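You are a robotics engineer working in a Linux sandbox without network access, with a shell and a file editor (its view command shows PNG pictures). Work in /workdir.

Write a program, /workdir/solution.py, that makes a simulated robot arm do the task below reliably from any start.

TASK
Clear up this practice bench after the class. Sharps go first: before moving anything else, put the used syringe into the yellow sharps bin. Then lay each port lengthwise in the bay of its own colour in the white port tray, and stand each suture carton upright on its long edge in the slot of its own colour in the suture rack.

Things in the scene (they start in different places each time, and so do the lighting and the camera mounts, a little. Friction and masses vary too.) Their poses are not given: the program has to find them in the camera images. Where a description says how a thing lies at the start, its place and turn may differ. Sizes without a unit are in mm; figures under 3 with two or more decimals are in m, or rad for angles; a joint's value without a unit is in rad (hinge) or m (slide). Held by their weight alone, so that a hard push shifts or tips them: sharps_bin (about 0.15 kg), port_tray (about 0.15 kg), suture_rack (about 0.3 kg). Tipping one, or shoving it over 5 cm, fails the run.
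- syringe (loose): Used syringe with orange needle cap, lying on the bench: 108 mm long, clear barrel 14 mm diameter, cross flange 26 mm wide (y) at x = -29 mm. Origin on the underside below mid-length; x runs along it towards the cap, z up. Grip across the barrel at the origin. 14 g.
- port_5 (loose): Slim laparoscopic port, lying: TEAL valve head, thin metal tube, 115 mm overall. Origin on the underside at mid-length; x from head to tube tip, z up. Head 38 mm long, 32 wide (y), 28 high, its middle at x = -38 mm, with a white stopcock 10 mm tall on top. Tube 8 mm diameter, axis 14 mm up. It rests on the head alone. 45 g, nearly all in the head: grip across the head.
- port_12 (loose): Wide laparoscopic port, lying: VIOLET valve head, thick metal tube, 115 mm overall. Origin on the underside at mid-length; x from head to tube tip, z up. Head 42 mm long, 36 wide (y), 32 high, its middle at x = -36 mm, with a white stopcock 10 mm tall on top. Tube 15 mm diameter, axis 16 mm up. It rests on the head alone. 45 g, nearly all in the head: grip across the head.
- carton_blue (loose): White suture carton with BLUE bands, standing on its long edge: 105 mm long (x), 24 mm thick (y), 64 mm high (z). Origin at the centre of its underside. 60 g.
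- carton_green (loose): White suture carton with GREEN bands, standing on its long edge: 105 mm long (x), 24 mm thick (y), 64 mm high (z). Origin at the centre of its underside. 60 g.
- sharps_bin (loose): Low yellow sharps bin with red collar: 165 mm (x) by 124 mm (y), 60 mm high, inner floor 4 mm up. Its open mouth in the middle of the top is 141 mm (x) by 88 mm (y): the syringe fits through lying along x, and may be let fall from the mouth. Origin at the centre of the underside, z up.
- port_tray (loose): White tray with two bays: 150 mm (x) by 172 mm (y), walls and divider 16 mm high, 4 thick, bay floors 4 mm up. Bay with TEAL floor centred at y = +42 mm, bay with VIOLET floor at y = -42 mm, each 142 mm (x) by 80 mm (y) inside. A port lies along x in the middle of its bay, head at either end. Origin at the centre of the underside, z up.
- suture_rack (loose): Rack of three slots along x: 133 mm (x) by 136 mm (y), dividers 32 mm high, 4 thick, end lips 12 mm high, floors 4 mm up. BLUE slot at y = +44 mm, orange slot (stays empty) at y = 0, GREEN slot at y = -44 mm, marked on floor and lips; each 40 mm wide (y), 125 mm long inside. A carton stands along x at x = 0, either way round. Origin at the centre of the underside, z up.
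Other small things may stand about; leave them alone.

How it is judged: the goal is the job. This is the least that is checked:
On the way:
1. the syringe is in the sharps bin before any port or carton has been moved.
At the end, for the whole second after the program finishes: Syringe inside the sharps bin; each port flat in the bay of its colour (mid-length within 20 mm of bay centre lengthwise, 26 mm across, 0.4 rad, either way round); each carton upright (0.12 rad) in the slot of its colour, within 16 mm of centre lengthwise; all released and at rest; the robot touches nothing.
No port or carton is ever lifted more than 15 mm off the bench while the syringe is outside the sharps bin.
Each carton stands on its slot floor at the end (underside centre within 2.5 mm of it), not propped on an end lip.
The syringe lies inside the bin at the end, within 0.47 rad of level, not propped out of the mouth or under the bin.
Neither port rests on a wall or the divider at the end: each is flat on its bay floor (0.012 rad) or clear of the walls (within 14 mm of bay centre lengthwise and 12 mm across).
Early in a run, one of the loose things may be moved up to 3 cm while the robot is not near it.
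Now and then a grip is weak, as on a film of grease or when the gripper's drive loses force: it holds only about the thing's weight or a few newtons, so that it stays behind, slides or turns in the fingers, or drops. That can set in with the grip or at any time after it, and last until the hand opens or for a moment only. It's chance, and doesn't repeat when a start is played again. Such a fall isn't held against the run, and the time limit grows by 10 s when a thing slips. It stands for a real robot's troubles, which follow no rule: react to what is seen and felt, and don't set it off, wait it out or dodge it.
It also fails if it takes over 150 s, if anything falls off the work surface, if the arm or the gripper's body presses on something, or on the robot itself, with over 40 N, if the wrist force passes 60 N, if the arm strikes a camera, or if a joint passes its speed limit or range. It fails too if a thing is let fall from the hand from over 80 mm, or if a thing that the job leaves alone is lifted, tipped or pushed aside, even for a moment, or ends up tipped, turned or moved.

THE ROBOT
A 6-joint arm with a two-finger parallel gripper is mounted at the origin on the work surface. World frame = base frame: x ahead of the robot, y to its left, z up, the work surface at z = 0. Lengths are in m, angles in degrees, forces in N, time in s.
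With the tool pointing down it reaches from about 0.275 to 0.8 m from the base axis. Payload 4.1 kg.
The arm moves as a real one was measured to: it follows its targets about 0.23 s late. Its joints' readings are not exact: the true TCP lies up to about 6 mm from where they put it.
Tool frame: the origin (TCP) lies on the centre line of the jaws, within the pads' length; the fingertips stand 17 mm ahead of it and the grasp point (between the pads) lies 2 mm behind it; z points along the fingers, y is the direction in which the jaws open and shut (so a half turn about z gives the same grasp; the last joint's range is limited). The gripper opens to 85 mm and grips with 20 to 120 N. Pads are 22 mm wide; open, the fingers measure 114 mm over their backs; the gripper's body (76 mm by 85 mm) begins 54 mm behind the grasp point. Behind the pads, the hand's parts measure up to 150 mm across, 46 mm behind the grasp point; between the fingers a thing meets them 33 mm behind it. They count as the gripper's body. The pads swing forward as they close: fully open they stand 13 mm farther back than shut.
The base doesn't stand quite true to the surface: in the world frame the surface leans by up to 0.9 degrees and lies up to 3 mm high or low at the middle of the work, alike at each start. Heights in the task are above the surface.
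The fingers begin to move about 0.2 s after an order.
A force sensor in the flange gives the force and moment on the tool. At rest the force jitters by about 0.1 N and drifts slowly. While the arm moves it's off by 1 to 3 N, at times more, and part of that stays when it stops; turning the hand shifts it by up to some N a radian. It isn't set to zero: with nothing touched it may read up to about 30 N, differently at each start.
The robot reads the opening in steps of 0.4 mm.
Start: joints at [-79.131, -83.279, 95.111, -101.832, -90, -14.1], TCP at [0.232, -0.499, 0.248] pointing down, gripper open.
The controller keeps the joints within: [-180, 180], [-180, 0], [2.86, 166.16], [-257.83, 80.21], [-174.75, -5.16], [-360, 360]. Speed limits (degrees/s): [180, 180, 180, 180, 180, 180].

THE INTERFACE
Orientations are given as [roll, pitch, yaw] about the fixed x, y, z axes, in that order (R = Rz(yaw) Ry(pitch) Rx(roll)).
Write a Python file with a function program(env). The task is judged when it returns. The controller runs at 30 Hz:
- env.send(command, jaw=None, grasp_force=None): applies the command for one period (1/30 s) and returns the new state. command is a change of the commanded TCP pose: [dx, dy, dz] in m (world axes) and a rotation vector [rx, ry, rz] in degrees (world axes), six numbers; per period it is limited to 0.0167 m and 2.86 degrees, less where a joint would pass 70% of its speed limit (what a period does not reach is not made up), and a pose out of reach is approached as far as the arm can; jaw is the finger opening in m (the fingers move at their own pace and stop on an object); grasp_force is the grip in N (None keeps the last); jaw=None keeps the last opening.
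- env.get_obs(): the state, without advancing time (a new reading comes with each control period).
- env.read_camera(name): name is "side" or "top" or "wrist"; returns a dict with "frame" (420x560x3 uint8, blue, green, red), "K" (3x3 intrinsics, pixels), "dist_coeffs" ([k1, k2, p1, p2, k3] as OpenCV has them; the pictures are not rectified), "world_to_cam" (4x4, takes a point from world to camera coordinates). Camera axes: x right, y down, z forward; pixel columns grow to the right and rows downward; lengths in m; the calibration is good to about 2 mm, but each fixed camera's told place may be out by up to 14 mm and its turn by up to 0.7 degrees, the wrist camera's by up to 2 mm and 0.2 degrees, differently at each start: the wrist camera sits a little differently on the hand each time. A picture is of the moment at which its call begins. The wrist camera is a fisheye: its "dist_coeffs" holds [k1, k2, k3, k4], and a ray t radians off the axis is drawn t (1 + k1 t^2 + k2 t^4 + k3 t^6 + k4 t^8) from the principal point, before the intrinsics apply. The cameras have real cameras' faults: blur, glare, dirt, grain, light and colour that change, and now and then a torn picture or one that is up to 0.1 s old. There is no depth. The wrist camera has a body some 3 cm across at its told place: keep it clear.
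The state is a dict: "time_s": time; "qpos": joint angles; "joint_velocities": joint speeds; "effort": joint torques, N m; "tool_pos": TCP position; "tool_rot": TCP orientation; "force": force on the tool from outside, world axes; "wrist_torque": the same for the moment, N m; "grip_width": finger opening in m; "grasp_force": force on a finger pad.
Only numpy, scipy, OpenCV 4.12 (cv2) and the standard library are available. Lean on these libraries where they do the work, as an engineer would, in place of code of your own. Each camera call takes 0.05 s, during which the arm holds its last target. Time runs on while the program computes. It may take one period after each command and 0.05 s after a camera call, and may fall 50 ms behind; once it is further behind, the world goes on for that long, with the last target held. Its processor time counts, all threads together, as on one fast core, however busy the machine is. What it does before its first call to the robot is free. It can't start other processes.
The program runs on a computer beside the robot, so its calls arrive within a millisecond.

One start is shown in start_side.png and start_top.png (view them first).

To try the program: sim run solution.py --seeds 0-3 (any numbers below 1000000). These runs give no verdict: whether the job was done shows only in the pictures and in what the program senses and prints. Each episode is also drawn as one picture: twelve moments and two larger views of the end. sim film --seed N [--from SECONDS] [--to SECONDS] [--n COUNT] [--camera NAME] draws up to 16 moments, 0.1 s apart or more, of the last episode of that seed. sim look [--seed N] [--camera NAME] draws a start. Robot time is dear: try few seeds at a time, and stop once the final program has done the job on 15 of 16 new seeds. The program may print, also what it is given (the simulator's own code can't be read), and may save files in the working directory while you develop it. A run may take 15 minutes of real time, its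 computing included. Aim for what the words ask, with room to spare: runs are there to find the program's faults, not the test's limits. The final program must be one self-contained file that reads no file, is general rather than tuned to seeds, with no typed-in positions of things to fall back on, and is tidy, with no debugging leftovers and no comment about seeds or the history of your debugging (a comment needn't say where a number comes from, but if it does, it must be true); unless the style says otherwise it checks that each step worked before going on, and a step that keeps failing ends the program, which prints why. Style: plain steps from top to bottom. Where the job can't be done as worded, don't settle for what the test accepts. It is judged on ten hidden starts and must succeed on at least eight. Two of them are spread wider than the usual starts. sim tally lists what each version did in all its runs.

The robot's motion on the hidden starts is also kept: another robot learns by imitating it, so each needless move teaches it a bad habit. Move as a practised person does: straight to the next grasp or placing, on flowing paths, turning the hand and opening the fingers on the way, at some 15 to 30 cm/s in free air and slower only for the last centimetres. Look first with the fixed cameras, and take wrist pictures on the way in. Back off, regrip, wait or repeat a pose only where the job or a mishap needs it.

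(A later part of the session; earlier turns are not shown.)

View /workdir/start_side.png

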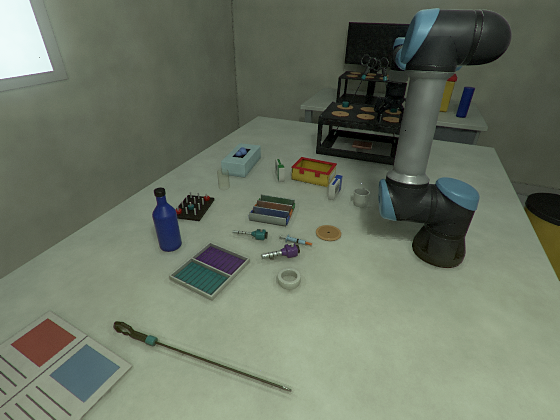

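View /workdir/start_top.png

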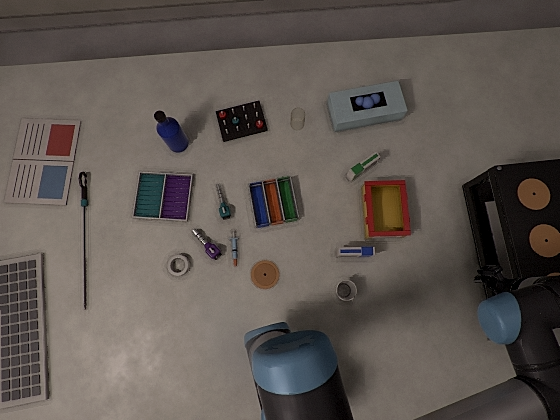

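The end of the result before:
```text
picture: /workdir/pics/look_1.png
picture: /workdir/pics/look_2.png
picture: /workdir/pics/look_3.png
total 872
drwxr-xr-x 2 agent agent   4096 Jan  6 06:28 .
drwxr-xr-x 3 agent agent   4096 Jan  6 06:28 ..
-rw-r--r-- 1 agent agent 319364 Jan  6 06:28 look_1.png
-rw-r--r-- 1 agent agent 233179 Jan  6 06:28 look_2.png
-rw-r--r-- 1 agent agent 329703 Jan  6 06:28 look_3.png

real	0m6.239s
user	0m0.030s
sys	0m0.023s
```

```bash
cd /workdir; for s in 2 3 4 5 6 7 8 9; do sim look --seed $s --camera top; done; python3 -c "
import cv2,numpy as np
L=[cv2.imread(f'pics/look_{i}.png') for i in [1,4,5,6,7,8,9,10,11]]
cv2.imwrite('/tmp/a.png',np.vstack([np.hstack(L[i*3:i*3+3]) for i in range(3)]))"
```

View /tmp/a.png

View /workdir/pics/look_2.png

```text
picture: /workdir/pics/look_4.png
picture: /workdir/pics/look_5.png
picture: /workdir/pics/look_6.png
picture: /workdir/pics/look_7.png
picture: /workdir/pics/look_8.png
picture: /workdir/pics/look_9.png
picture: /workdir/pics/look_10.png
picture: /workdir/pics/look_11.png
```

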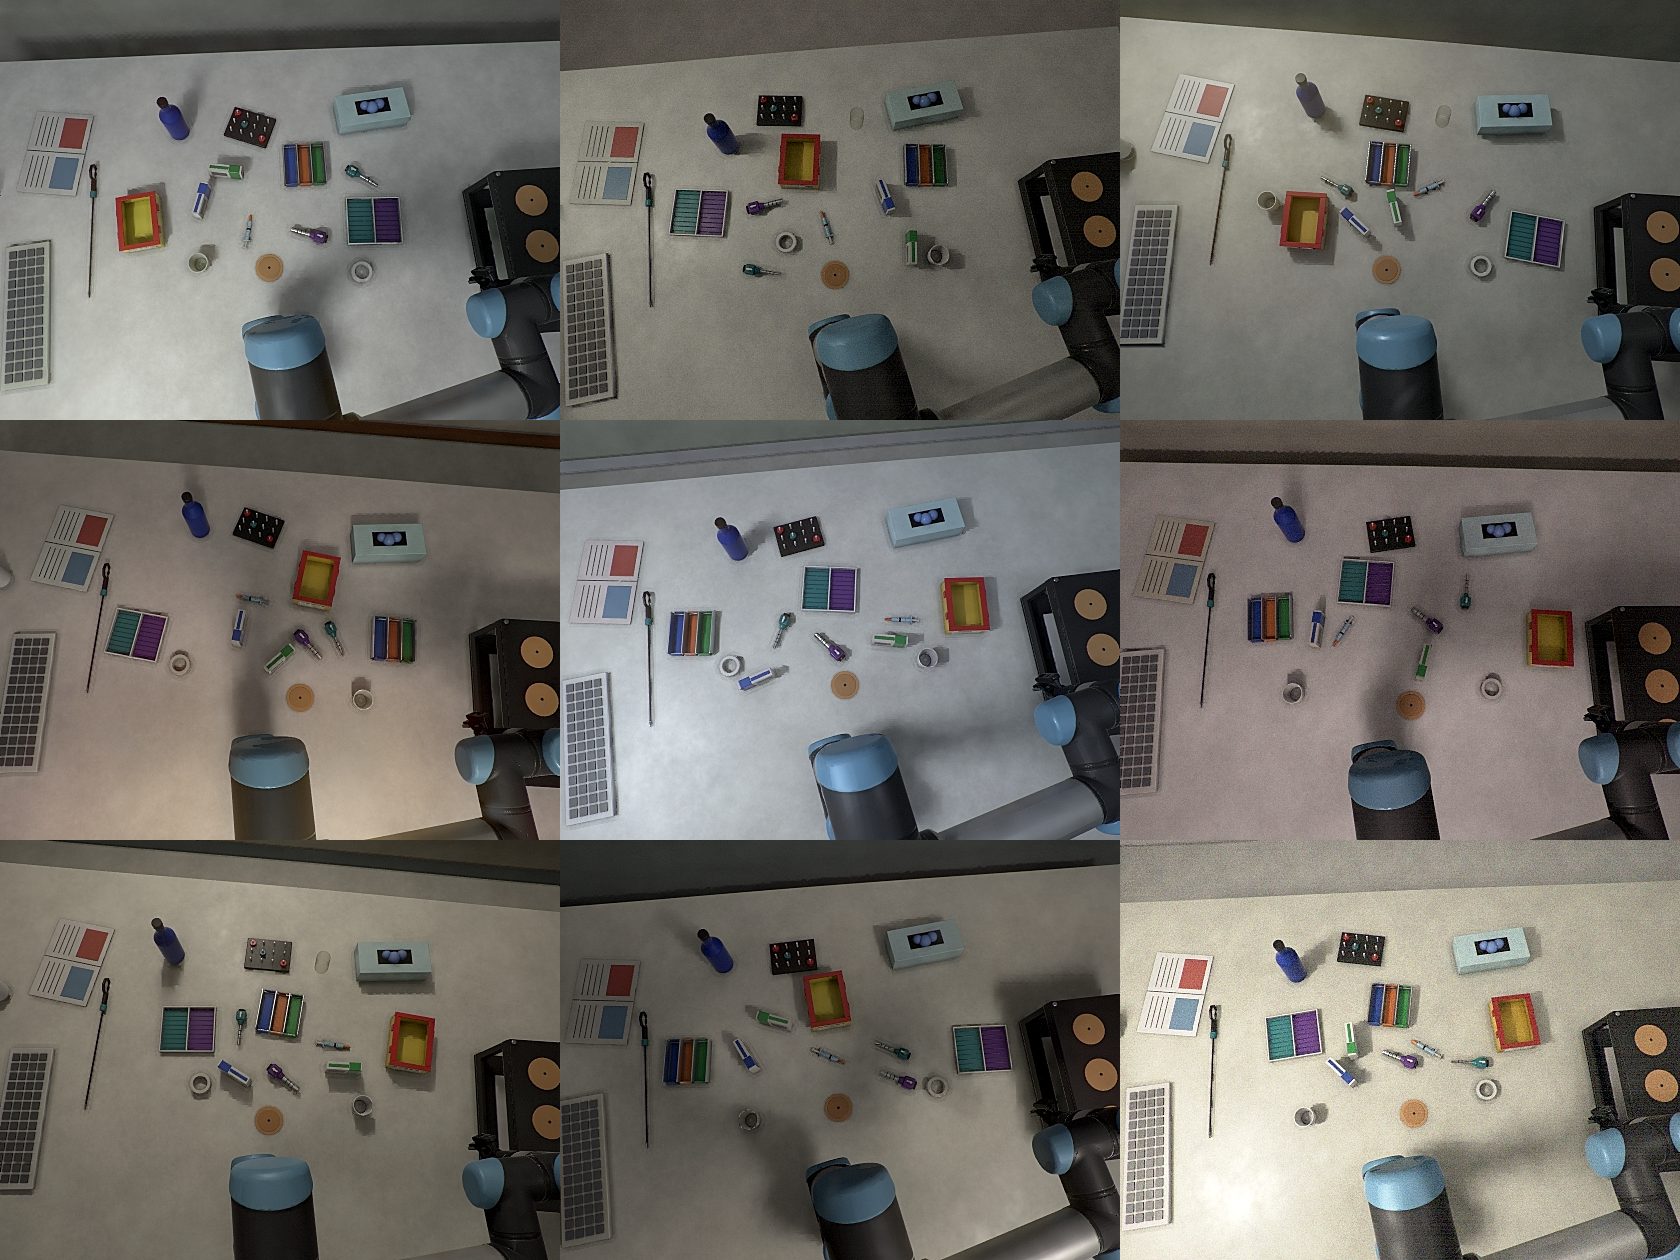

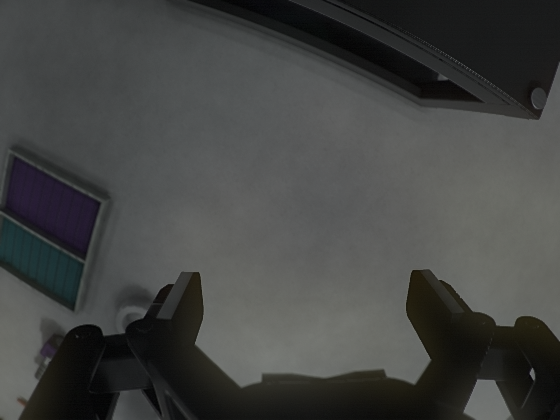

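```bash
mkdir -p /workdir/dev/data; cd /workdir; cat > dev/probe0.py <<'E'
import pickle,time,os,numpy as np
def program(env):
    d={c:env.read_camera(c) for c in ('top','side','wrist')}
    d['obs']=env.get_obs()
    n=len([f for f in os.listdir('/workdir/dev/data') if f.startswith('start')])
    pickle.dump(d,open(f'/workdir/dev/data/start_{time.time_ns()}_{int(d["top"]["frame"].sum())}.pkl','wb'))
    np.set_printoptions(precision=4,suppress=True)
    for c in ('top','side','wrist'):
        print(c,d[c]['K'].ravel(),d[c]['dist_coeffs']); print(np.linalg.inv(d[c]['world_to_cam']))
    print(d['obs'])
E
time sim run dev/probe0.py --seeds 0-1; ls dev/data pics
```

```text
seed 0: ran (1.45 s)
  peaks (forces smoothed over 0.04 s; joint_speed as a share of its limit): {'wrist_N': 0.02, 'joint_speed': 0.0}
  printed:
    top [378.0992   0.     283.5717   0.     377.6208 209.7508   0.       0.
       1.    ] [-0.0562  0.0644  0.0006  0.0008 -0.0208]
    [[-0.0296 -0.9726  0.2306  0.2594]
     [-0.9996  0.0292 -0.005  -0.0297]
     [-0.0019 -0.2307 -0.973   1.1525]
     [ 0.      0.      0.      1.    ]]
    side [320.4075   0.     281.2413   0.     320.4513 205.6675   0.       0.
       1.    ] [-0.033   0.0374  0.0003 -0.0001 -0.013 ]
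    [[-0.9401 -0.1926  0.2812  0.1974]
     [-0.3404  0.4914 -0.8016  0.8881]
     [ 0.0162 -0.8494 -0.5275  0.6308]
     [ 0.      0.      0.      1.    ]]
    wrist [366.8875   0.     279.5      0.     366.625  209.5      0.       0.
       1.    ] [-0.012  0.     0.     0.   ]
    [[-0.9066 -0.4045 -0.1205  0.2745]
     [-0.422   0.8696  0.2562 -0.5588]
     [ 0.0011  0.2831 -0.9591  0.3739]
     [ 0.      0.      0.      1.    ]]
    {'time_s': 0.15, 'qpos': array([ -79.1301,  -83.2794,   95.1108, -101.8309,  -90.0016,  -14.1003]), 'joint_velocities': array([-0.0412, -0.0149, -0.0408,  0.0111, -0.0166, -0.01  ]), 'effort': array([ -0.0984, -28.2689, -22.6288,  -2.4928,   0.0096,   0.0109]), 'tool_pos': array([ 0.2322, -0.4986,  0.2483]), 'tool_rot': array([179.9986,   0.0008, -65.0298]), 'force': array([ 3.2313,  6.0264, -9.9519]), 'wrist_torque': array([ 0.1851, -0.0095,  0.0438]), 'grasp_force': 0.0, 'grip_width': 0.08532000000000001}
seed 1: ran (1.45 s)
  peaks (forces smoothed over 0.04 s; joint_speed as a share of its limit): {'wrist_N': 0.02, 'joint_speed': 0.0}
  printed:
    top [378.0992   0.     283.5717   0.     377.6208 209.7508   0.       0.
       1.    ] [-0.0562  0.0644  0.0006  0.0008 -0.0208]
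    [[-0.0379 -0.9703  0.2388  0.2319]
     [-0.9992  0.0402  0.0047 -0.0161]
     [-0.0142 -0.2384 -0.9711  1.1671]
     [ 0.      0.      0.      1.    ]]
    side [320.4075   0.     281.2413   0.     320.4513 205.6675   0.       0.
       1.    ] [-0.033   0.0374  0.0003 -0.0001 -0.013 ]
    [[-0.9496 -0.1498  0.2753  0.1971]
     [-0.3128  0.5093 -0.8017  0.9016]
     [-0.0201 -0.8474 -0.5305  0.6462]
     [ 0.      0.      0.      1.    ]]
    wrist [366.8875   0.     279.5      0.     366.625  209.5      0.       0.
       1.    ] [-0.012  0.     0.     0.   ]
    [[-0.9066 -0.4045 -0.1205  0.2745]
     [-0.422   0.8696  0.2562 -0.5588]
     [ 0.0011  0.2831 -0.9591  0.3739]
     [ 0.      0.      0.      1.    ]]
    {'time_s': 0.15, 'qpos': array([ -79.1321,  -83.2808,   95.1115, -101.8322,  -90.0009,  -14.0996]), 'joint_velocities': array([-0.0169,  0.0091,  0.0184, -0.0726, -0.0127, -0.0027]), 'effort': array([ -0.0867, -28.2518, -22.6118,  -2.4883,   0.0058,  -0.0108]), 'tool_pos': array([ 0.2322, -0.4986,  0.2483]), 'tool_rot': array([179.9987,  -0.0013, -65.0325]), 'force': array([ 0.8686, -5.8738, -2.5347]), 'wrist_torque': array([ 0.011 , -0.0031,  0.0087]), 'grasp_force': 0.0, 'grip_width': 0.08532000000000001}
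2 run
dev/data:
start_1799217048352919836_83010589.pkl
start_1799217049413921804_74994032.pkl

pics:
look_1.png
look_10.png
look_11.png
look_2.png
look_3.png
look_4.png
look_5.png
look_6.png
look_7.png
look_8.png
look_9.png

real	0m7.451s
user	0m0.039s
sys	0m0.019s
```

```bash
cd /workdir; sim run dev/probe0.py --seeds 2-23 >/dev/null; cd dev; cat > t0.py <<'E'
import pickle,glob,cv2,numpy as np
from scipy.spatial.transform import Rotation as R
np.set_printoptions(precision=4,suppress=True)
fs=sorted(glob.glob('data/start_*'))
d=pickle.load(open(fs[0],'rb'))
T=np.eye(4);T[:3,:3]=R.from_euler('xyz',d['obs']['tool_rot'],degrees=True).as_matrix();T[:3,3]=d['obs']['tool_pos']
print(np.linalg.inv(T)@np.linalg.inv(d['wrist']['world_to_cam']))
out=[]
for f in fs:
    d=pickle.load(open(f,'rb'))['top']
    xs=np.arange(0.95,0.15,-0.002);ys=np.arange(0.55,-0.55,-0.002)
    X,Y=np.meshgrid(xs,ys,indexing='ij')
    P=np.stack([X,Y,0*X+0.01],-1).reshape(-1,3)
    W=d['world_to_cam']
    uv=cv2.projectPoints(P,cv2.Rodrigues(W[:3,:3])[0],W[:3,3],d['K'],np.array(d['dist_coeffs']))[0].reshape(*X.shape,2).astype(np.float32)
    im=cv2.remap(d['frame'],uv[...,0],uv[...,1],cv2.INTER_CUBIC)
    im=np.clip(im/np.median(im.reshape(-1,3),0)*150,0,255).astype(np.uint8)
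    out.append(im)
for k in range(2):
    o=out[k*12:k*12+12]
    cv2.imwrite(f'/tmp/{"ab"[k]}.png',np.vstack([np.hstack(o[i*3:i*3+3]) for i in range(4)]))
E
python3 t0.py
```

View /tmp/a.png

View /tmp/b.png

```text
[[-0.0001 -0.9591 -0.2831  0.0725]
 [ 1.     -0.0004  0.001  -0.013 ]
 [-0.0011 -0.2831  0.9591 -0.1255]
 [ 0.      0.      0.      1.    ]]
```

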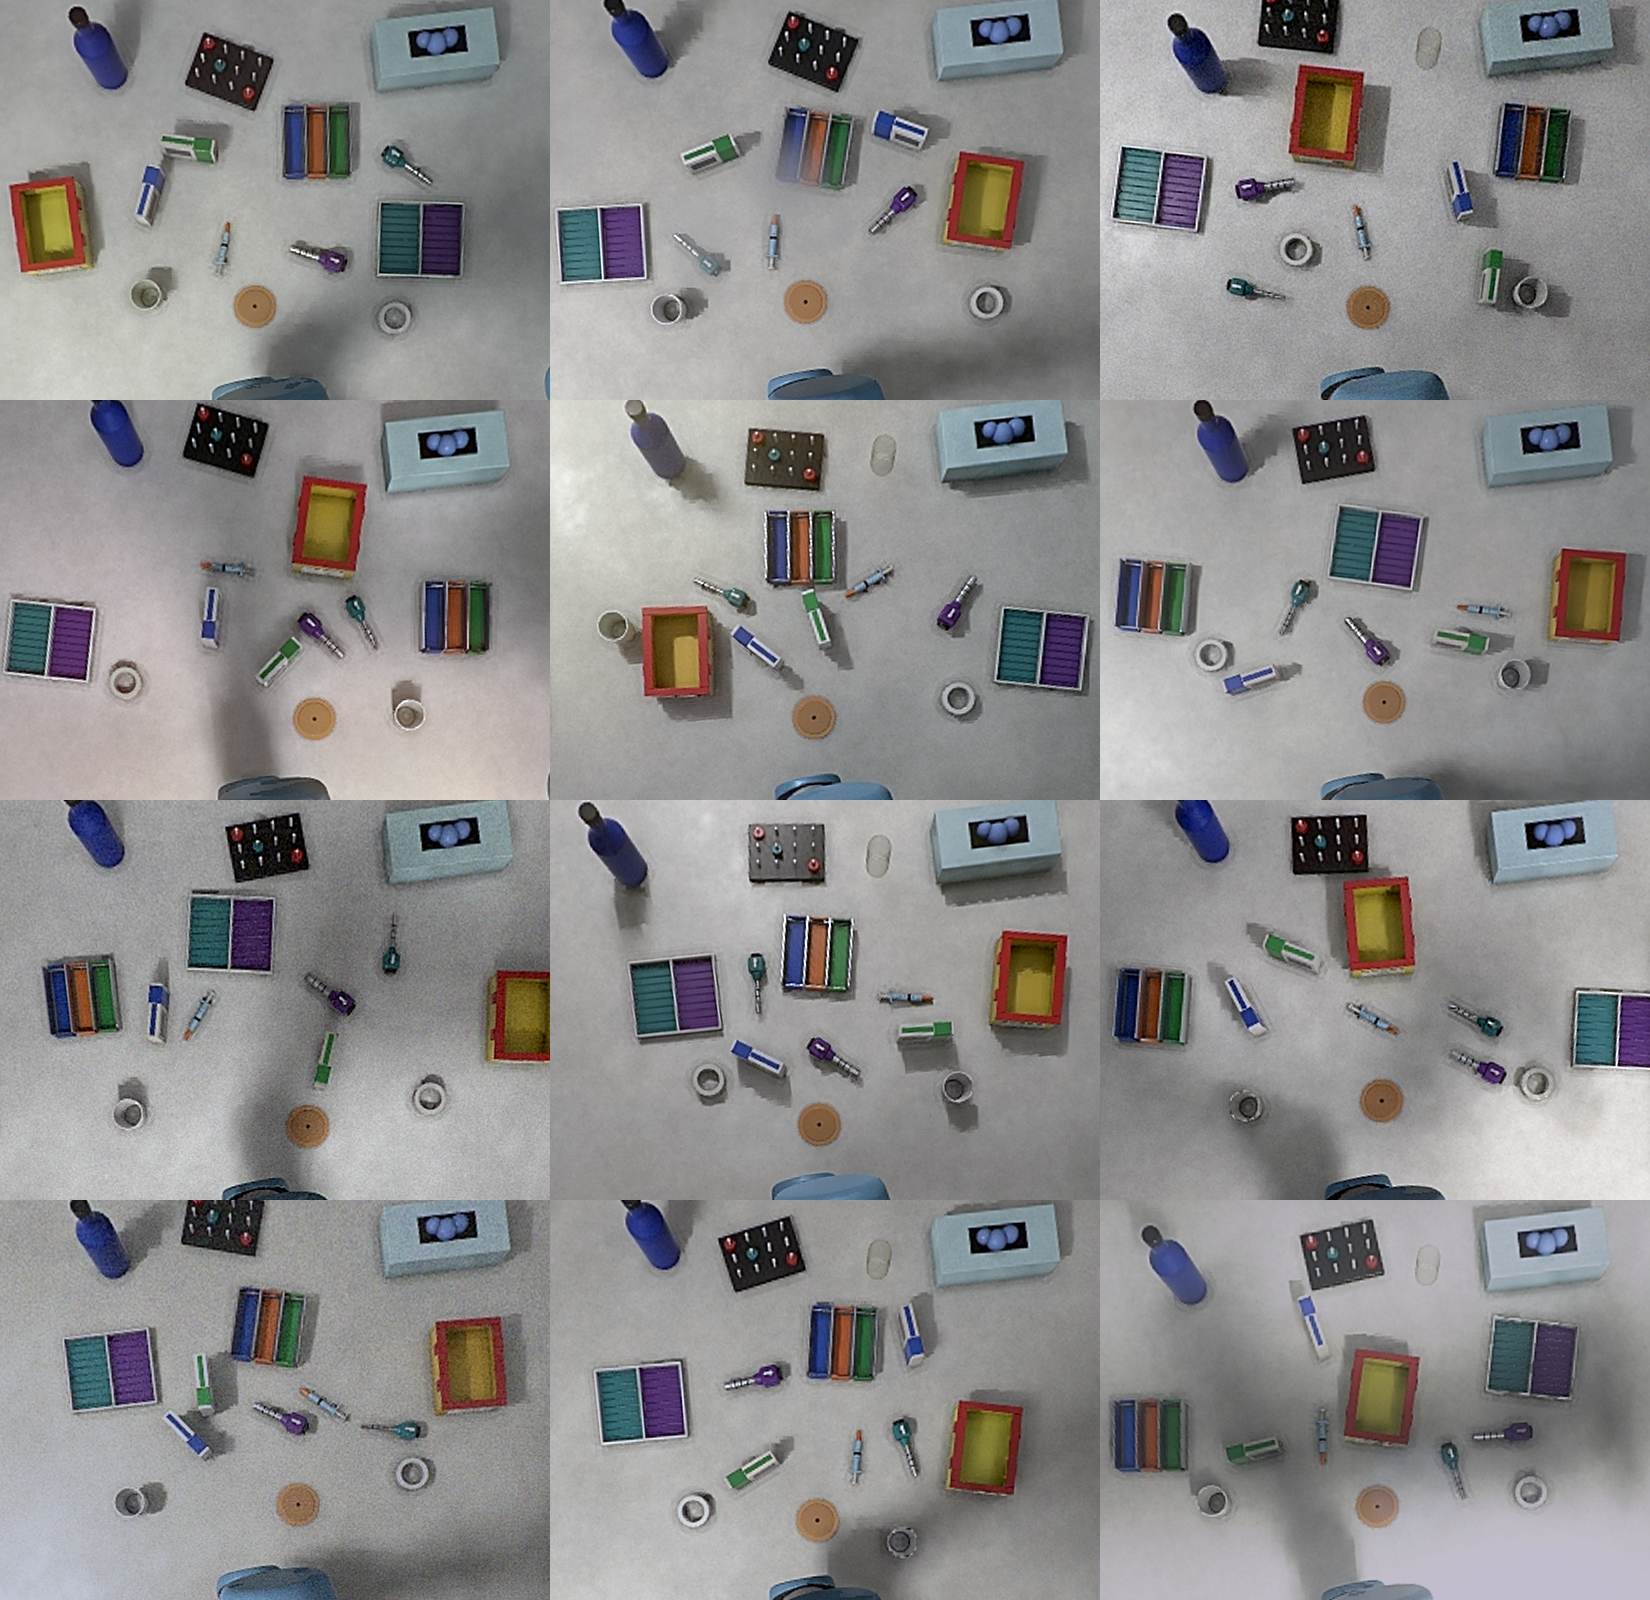

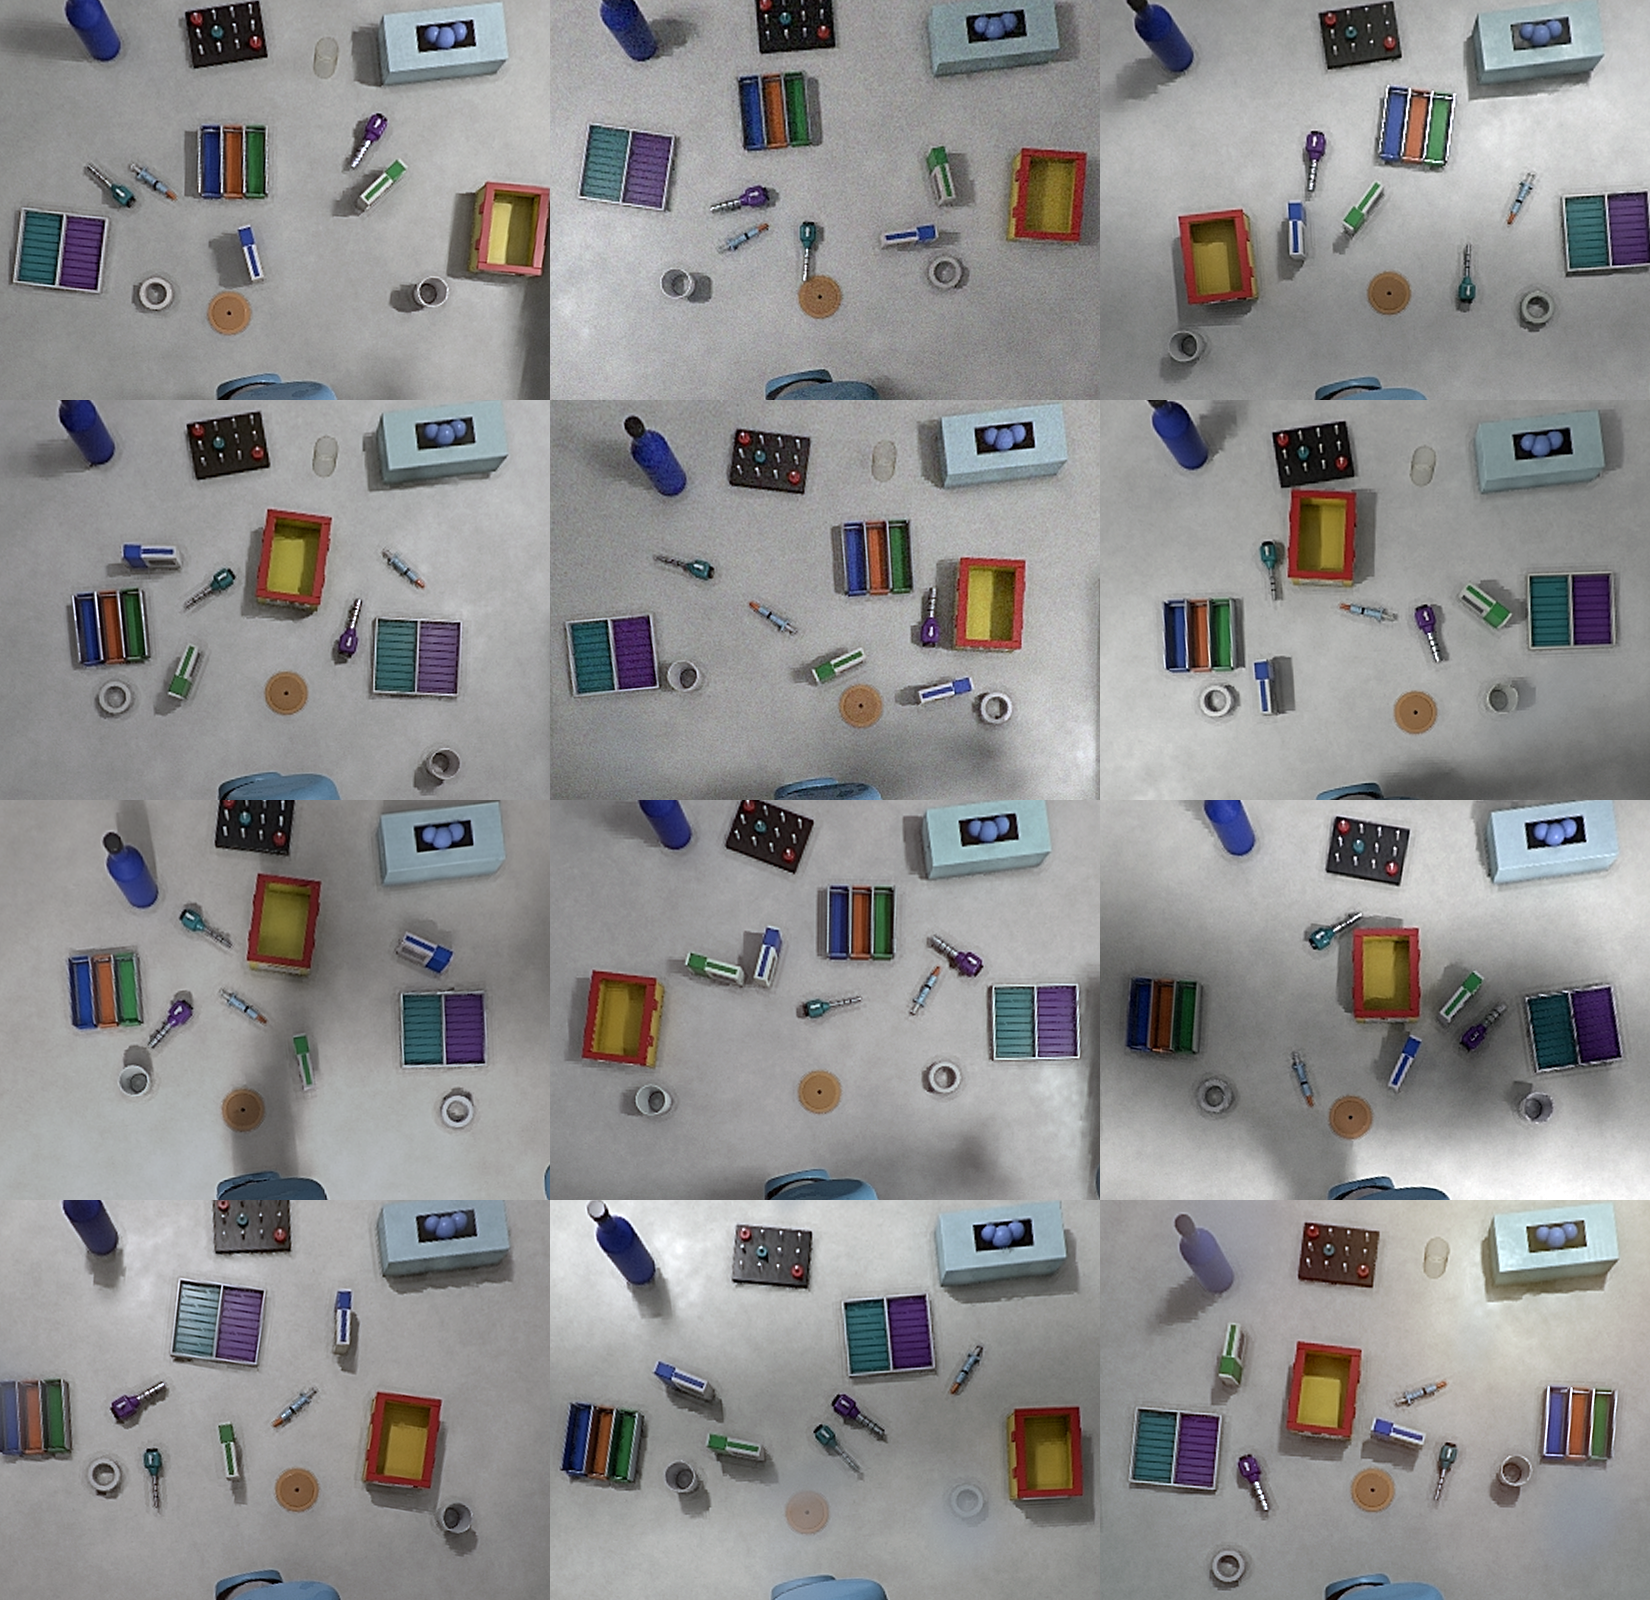

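```bash
cd /workdir; cat > dev/probe1.py <<'E'
import pickle,time,os,numpy as np
def program(env):
    s=env.get_obs(); cmd=np.array([*s['tool_pos'],s['tool_rot'][2]]); log=[];pics=[]
    def go(g,T,jaw=None,hold=10):
        nonlocal cmd
        a=cmd.copy();g=np.array(g,float);n=int(T*30)
        for i in range(1,n+hold+1):
            u=min(i/n,1);p=a+(g-a)*(3*u*u-2*u**3);d=p-cmd;cmd=p
            s=env.send([*d[:3],0,0,d[3]],jaw=jaw);log.append((cmd.copy(),jaw,s))
    def snap(n):
        s=env.get_obs();pics.append((n,s,env.read_camera('wrist')))
    for n,x,y,yaw,zs in [('tray',.474,-.29,0,[.16,.07]),('teal',.63,-.25,50,[.14,.06]),('rack',.67,-.086,0,[.17,.08]),('violet',.436,-.10,70,[.14,.06]),('syr',.454,.104,-12,[.14,.05]),('green',.63,.17,85,[.18,.11]),('blue',.55,.24,-20,[.18,.11]),('bin',.49,.43,5,[.2,.11])]:
        go([x,y,zs[0],yaw],2.0,jaw=.085 if n in('tray','rack') else .05);snap(n)
        go([x,y,zs[1],yaw],.6,jaw=.03 if n=='syr' else None);snap(n)
        if n=='syr': pics.append(('side',env.get_obs(),env.read_camera('side')))
        go([x,y,zs[0],yaw],.5,hold=0)
    pickle.dump((log,pics),open('/workdir/dev/data/survey.pkl','wb'))
E
sim run dev/probe1.py --seeds 1; cd dev; python3 -c "
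import pickle,cv2,numpy as np
log,pics=pickle.load(open('data/survey.pkl','rb'))
L=[p[2]['frame'] for p in pics if p[0]!='side']
for k in range(2): cv2.imwrite(f'/tmp/{\"ab\"[k]}.png',np.vstack([np.hstack(L[k*8+i*2:k*8+i*2+2]) for i in range(4)]))
np.set_printoptions(precision=4,suppress=True,linewidth=200)
for c,j,s in log[45:135:1]: print(round(s['time_s'],3),c,s['tool_pos'],s['tool_rot'][2].round(1),s['force'].round(1),s['grip_width'])
"
```

View /tmp/a.png

View /tmp/b.png

```text
seed 1: ran (32.28 s)
  peaks (forces smoothed over 0.04 s; joint_speed as a share of its limit): {'wrist_N': 1.09, 'joint_speed': 0.46}
seed 1 drawn, picture: /workdir/pics/film_25_1.png
1 run
1.533 [ 0.4406 -0.3188  0.1722 -8.9694] [ 0.4069 -0.3491  0.1847] -18.2 [ 3.3  0.3 -2.2] 0.084925
1.567 [ 0.4449 -0.3151  0.1706 -7.8356] [ 0.4122 -0.3445  0.1828] -16.8 [ 3.5  0.2 -3.2] 0.084925
1.6 [ 0.4489 -0.3117  0.1692 -6.7632] [ 0.4173 -0.34    0.1809] -15.4 [ 3.1  1.3 -3.7] 0.084925
1.633 [ 0.4526 -0.3085  0.1678 -5.7558] [ 0.4223 -0.3357  0.1791] -14.0 [ 3.1  0.9 -3.3] 0.084925
1.667 [ 0.4561 -0.3054  0.1665 -4.8171] [ 0.4271 -0.3315  0.1773] -12.7 [ 2.6  1.3 -2.8] 0.084925
1.7 [ 0.4593 -0.3027  0.1654 -3.9506] [ 0.4318 -0.3274  0.1756] -11.5 [ 3.  -0.2 -3. ] 0.084925
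1.733 [ 0.4622 -0.3001  0.1643 -3.16  ] [ 0.4362 -0.3235  0.174 ] -10.3 [ 3.6  1.2 -3. ] 0.084925
1.767 [ 0.4649 -0.2979  0.1633 -2.4489] [ 0.4404 -0.3198  0.1724] -9.1 [ 3.   1.2 -2.5] 0.084925
1.8 [ 0.4672 -0.2958  0.1625 -1.8209] [ 0.4445 -0.3162  0.1709] -8.0 [ 3.1  1.7 -1.6] 0.084925
1.833 [ 0.4692 -0.2941  0.1617 -1.2795] [ 0.4483 -0.3129  0.1696] -7.0 [ 3.8  1.3 -1.2] 0.084925
1.867 [ 0.4709 -0.2927  0.1611 -0.8285] [ 0.4518 -0.3098  0.1683] -6.0 [ 3.7  1.5 -0.4] 0.084925
1.9 [ 0.4722 -0.2915  0.1606 -0.4715] [ 0.4551 -0.3069  0.167 ] -5.2 [ 4.4  1.5 -1.8] 0.084925
1.933 [ 0.4732 -0.2907  0.1603 -0.212 ] [ 0.4581 -0.3042  0.1659] -4.3 [ 5.   1.9 -3. ] 0.084925
1.967 [ 0.4738 -0.2902  0.1601 -0.0536] [ 0.4608 -0.3018  0.1649] -3.6 [ 3.8  2.7 -2.2] 0.084925
2.0 [ 0.474 -0.29   0.16   0.   ] [ 0.4633 -0.2996  0.164 ] -2.9 [ 4.   1.8 -2.7] 0.084925
2.033 [ 0.474 -0.29   0.16   0.   ] [ 0.4654 -0.2977  0.1632] -2.4 [ 4.1  2.2 -2.7] 0.084925
2.067 [ 0.474 -0.29   0.16   0.   ] [ 0.4672 -0.2961  0.1625] -1.9 [ 3.6  1.7 -3. ] 0.084925
2.1 [ 0.474 -0.29   0.16   0.   ] [ 0.4687 -0.2947  0.162 ] -1.5 [ 3.9  2.  -2.7] 0.084925
2.133 [ 0.474 -0.29   0.16   0.   ] [ 0.4699 -0.2937  0.1615] -1.1 [ 3.   2.4 -2.7] 0.084925
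2.167 [ 0.474 -0.29   0.16   0.   ] [ 0.4708 -0.2928  0.1612] -0.9 [ 3.9  2.2 -3.3] 0.084925
2.2 [ 0.474 -0.29   0.16   0.   ] [ 0.4716 -0.2922  0.1609] -0.7 [ 4.1  1.9 -3.3] 0.084925
2.233 [ 0.474 -0.29   0.16   0.   ] [ 0.4722 -0.2916  0.1607] -0.5 [ 4.5  1.8 -2.7] 0.084925
2.267 [ 0.474 -0.29   0.16   0.   ] [ 0.4726 -0.2912  0.1605] -0.4 [ 4.1  1.9 -2.3] 0.084925
2.3 [ 0.474 -0.29   0.16   0.   ] [ 0.4729 -0.291   0.1604] -0.3 [ 3.9  2.2 -2.5] 0.084925
2.333 [ 0.474 -0.29   0.16   0.   ] [ 0.4732 -0.2907  0.1603] -0.2 [ 3.4  1.8 -2.5] 0.084925
2.417 [ 0.474  -0.29    0.1592  0.    ] [ 0.4736 -0.2904  0.1602] -0.1 [ 3.5  1.9 -2.5] 0.084925
2.45 [ 0.474  -0.29    0.1569  0.    ] [ 0.4737 -0.2903  0.1601] -0.1 [ 3.5  2.  -2.5] 0.084925
2.483 [ 0.474  -0.29    0.1533  0.    ] [ 0.4738 -0.2902  0.16  ] -0.1 [ 3.4  2.2 -2.6] 0.084925
2.517 [ 0.474  -0.29    0.1486  0.    ] [ 0.4738 -0.2902  0.1597] -0.0 [ 3.2  2.  -1.9] 0.084925
2.55 [ 0.474 -0.29   0.143  0.   ] [ 0.4739 -0.2902  0.1591] -0.0 [ 3.4  2.1 -2. ] 0.084925
2.583 [ 0.474  -0.29    0.1367  0.    ] [ 0.474  -0.2902  0.1579] -0.0 [ 3.7  2.4 -1.7] 0.084925
2.617 [ 0.474  -0.29    0.1298  0.    ] [ 0.474  -0.2902  0.156 ] -0.0 [ 4.2  2.1 -0.8] 0.084925
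2.65 [ 0.474  -0.29    0.1225  0.    ] [ 0.4741 -0.2902  0.1534] -0.0 [ 3.9  2.1 -0.8] 0.084925
2.683 [ 0.474 -0.29   0.115  0.   ] [ 0.4742 -0.2903  0.15  ] -0.0 [ 3.7  1.3 -1. ] 0.084925
2.717 [ 0.474  -0.29    0.1075  0.    ] [ 0.4743 -0.2903  0.1459] -0.0 [ 3.9  1.4 -1.3] 0.084925
2.75 [ 0.474  -0.29    0.1002  0.    ] [ 0.4743 -0.2903  0.1412] -0.0 [ 3.9  1.6 -0.7] 0.084925
2.783 [ 0.474  -0.29    0.0933  0.    ] [ 0.4744 -0.2904  0.1359] -0.0 [ 3.7  2.4 -0.4] 0.084925
2.817 [ 0.474 -0.29   0.087  0.   ] [ 0.4744 -0.2904  0.1301] -0.0 [ 3.2  1.4 -1. ] 0.084925
2.85 [ 0.474  -0.29    0.0814  0.    ] [ 0.4744 -0.2905  0.124 ] -0.0 [ 4.2  1.6 -1.9] 0.084925
2.883 [ 0.474  -0.29    0.0767  0.    ] [ 0.4745 -0.2905  0.1177] 0.0 [ 3.   2.3 -2. ] 0.084925
2.917 [ 0.474  -0.29    0.0731  0.    ] [ 0.4745 -0.2905  0.1113] -0.0 [ 3.1  1.2 -2.7] 0.084925
2.95 [ 0.474  -0.29    0.0708  0.    ] [ 0.4745 -0.2905  0.1051] -0.0 [ 2.5  1.4 -2.2] 0.084925
2.983 [ 0.474 -0.29   0.07   0.   ] [ 0.4744 -0.2905  0.0991] -0.0 [ 3.1  1.8 -3.1] 0.084925
3.017 [ 0.474 -0.29   0.07   0.   ] [ 0.4744 -0.2904  0.0937] -0.0 [ 4.   1.7 -3.1] 0.084925
3.05 [ 0.474 -0.29   0.07   0.   ] [ 0.4743 -0.2903  0.0888] -0.0 [ 3.7  0.9 -3.7] 0.084925
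3.083 [ 0.474 -0.29   0.07   0.   ] [ 0.4742 -0.2902  0.0848] -0.0 [ 3.3  1.7 -3.8] 0.084925
3.117 [ 0.474 -0.29   0.07   0.   ] [ 0.4741 -0.2902  0.0815] -0.0 [ 4.4  1.6 -2.9] 0.084925
3.15 [ 0.474 -0.29   0.07   0.   ] [ 0.4741 -0.2901  0.0788] -0.0 [ 4.   2.1 -2.6] 0.084925
3.183 [ 0.474 -0.29   0.07   0.   ] [ 0.4741 -0.2901  0.0768] -0.0 [ 3.6  1.8 -2.8] 0.084925
3.217 [ 0.474 -0.29   0.07   0.   ] [ 0.474  -0.2901  0.0752] -0.0 [ 4.1  2.  -2.8] 0.084925
3.25 [ 0.474 -0.29   0.07   0.   ] [ 0.4741 -0.2901  0.074 ] -0.0 [ 4.3  2.3 -3.2] 0.084925
3.283 [ 0.474 -0.29   0.07   0.   ] [ 0.474 -0.29   0.073] 0.0 [ 3.9  2.1 -2.7] 0.084925
3.317 [ 0.474 -0.29   0.07   0.   ] [ 0.474  -0.29    0.0723] 0.0 [ 3.4  2.  -2.5] 0.084925
3.4 [ 0.474  -0.29    0.0711  0.    ] [ 0.474  -0.29    0.0711] 0.0 [ 3.5  1.8 -2. ] 0.084925
3.433 [ 0.474  -0.29    0.0744  0.    ] [ 0.474  -0.29    0.0709] -0.0 [ 3.5  2.  -2.2] 0.084925
3.467 [ 0.474  -0.29    0.0794  0.    ] [ 0.474  -0.29    0.0707] -0.0 [ 3.6  1.9 -2.3] 0.084925
3.5 [ 0.474  -0.29    0.0858  0.    ] [ 0.4739 -0.2899  0.071 ] -0.0 [ 3.6  2.2 -3.2] 0.084925
3.533 [ 0.474  -0.29    0.0933  0.    ] [ 0.4739 -0.2899  0.0717] 0.0 [ 3.1  2.2 -3.6] 0.084925
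3.567 [ 0.474  -0.29    0.1017  0.    ] [ 0.4739 -0.2899  0.0733] -0.0 [ 3.3  1.8 -4.4] 0.084925
3.6 [ 0.474  -0.29    0.1105  0.    ] [ 0.4738 -0.2899  0.0758] -0.0 [ 3.8  1.7 -4.8] 0.084925
3.633 [ 0.474  -0.29    0.1195  0.    ] [ 0.4739 -0.2899  0.0792] -0.0 [ 4.   1.8 -4.9] 0.084925
3.667 [ 0.474  -0.29    0.1283  0.    ] [ 0.4739 -0.29    0.0836] -0.0 [ 3.1  2.2 -4.3] 0.084925
3.7 [ 0.474  -0.29    0.1367  0.    ] [ 0.474  -0.2901  0.089 ] -0.0 [ 3.5  1.5 -4.8] 0.084925
3.733 [ 0.474  -0.29    0.1442  0.    ] [ 0.4741 -0.2902  0.095 ] -0.0 [ 4.1  2.2 -4. ] 0.084925
3.767 [ 0.474  -0.29    0.1506  0.    ] [ 0.4743 -0.2903  0.1017] -0.0 [ 3.9  2.6 -3.8] 0.084925
3.8 [ 0.474  -0.29    0.1556  0.    ] [ 0.4744 -0.2904  0.1087] -0.0 [ 4.6  1.9 -3. ] 0.084925
3.833 [ 0.474  -0.29    0.1589  0.    ] [ 0.4745 -0.2905  0.1159] -0.0 [ 3.5  1.9 -3.2] 0.084925
3.867 [ 0.474 -0.29   0.16   0.   ] [ 0.4746 -0.2906  0.1229] -0.0 [ 3.2  2.  -3.3] 0.084925
3.9 [ 0.4741 -0.29    0.16    0.0412] [ 0.4747 -0.2907  0.1296] -0.0 [ 2.8  1.9 -2.5] 0.084925
3.933 [ 0.4745 -0.2899  0.1599  0.163 ] [ 0.4747 -0.2907  0.1356] 0.0 [ 2.7  2.  -3.5] 0.084925
3.967 [ 0.4751 -0.2897  0.1599  0.3625] [ 0.4747 -0.2907  0.1408] 0.0 [ 3.2  2.1 -3.4] 0.084925
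4.0 [ 0.476  -0.2895  0.1597  0.637 ] [ 0.4747 -0.2906  0.1451] 0.0 [ 3.3  2.2 -2.6] 0.084925
4.033 [ 0.4771 -0.2892  0.1596  0.9838] [ 0.4747 -0.2905  0.1485] 0.1 [ 3.4  2.7 -2.5] 0.084925
4.067 [ 0.4784 -0.2889  0.1594  1.4   ] [ 0.4749 -0.2904  0.1511] 0.1 [ 3.9  2.7 -2.1] 0.084925
4.1 [ 0.4799 -0.2885  0.1592  1.8829] [ 0.4751 -0.2902  0.1532] 0.2 [ 3.3  2.  -2.8] 0.081765
4.133 [ 0.4816 -0.2881  0.159   2.4296] [ 0.4755 -0.29    0.1547] 0.4 [ 3.7  1.8 -2.4] 0.07742
4.167 [ 0.4835 -0.2876  0.1588  3.0375] [ 0.4761 -0.2898  0.1558] 0.6 [ 3.1  2.  -2.5] 0.07268
4.2 [ 0.4856 -0.287   0.1585  3.7037] [ 0.4769 -0.2895  0.1567] 0.9 [ 3.2  1.4 -2.5] 0.068335
4.233 [ 0.4878 -0.2865  0.1582  4.4255] [ 0.4778 -0.2892  0.1573] 1.2 [ 3.6  1.5 -2.9] 0.063595
4.267 [ 0.4902 -0.2858  0.1579  5.2   ] [ 0.479  -0.2889  0.1577] 1.6 [ 3.6  1.8 -2.4] 0.05846
4.3 [ 0.4928 -0.2852  0.1576  6.0245] [ 0.4803 -0.2885  0.158 ] 2.0 [ 3.5  2.2 -2.5] 0.053720000000000004
4.333 [ 0.4955 -0.2845  0.1572  6.8963] [ 0.4819 -0.2881  0.1581] 2.5 [ 2.8  1.8 -2.1] 0.05056
4.367 [ 0.4984 -0.2838  0.1569  7.8125] [ 0.4836 -0.2877  0.1581] 3.1 [ 3.5  1.9 -1.5] 0.050165
4.4 [ 0.5014 -0.283   0.1565  8.7704] [ 0.4855 -0.2872  0.158 ] 3.7 [ 3.   2.3 -1.7] 0.050165
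4.433 [ 0.5045 -0.2822  0.1561  9.7671] [ 0.4876 -0.2866  0.1579] 4.3 [ 3.1  2.  -2.3] 0.050165
4.467 [ 0.5077 -0.2814  0.1557 10.8   ] [ 0.4898 -0.2861  0.1577] 5.1 [ 3.1  2.5 -2.6] 0.050165
4.5 [ 0.511  -0.2805  0.1553 11.8662] [ 0.4922 -0.2855  0.1575] 5.8 [ 3.3  2.8 -1.7] 0.050165
4.533 [ 0.5144 -0.2796  0.1548 12.963 ] [ 0.4947 -0.2848  0.1572] 6.7 [ 3.4  2.8 -2.3] 0.050165
4.567 [ 0.518  -0.2787  0.1544 14.0875] [ 0.4974 -0.2841  0.1569] 7.5 [ 3.8  2.7 -2.2] 0.050165
4.6 [ 0.5215 -0.2778  0.1539 15.237 ] [ 0.5002 -0.2834  0.1566] 8.4 [ 3.6  2.4 -1.6] 0.050165
```

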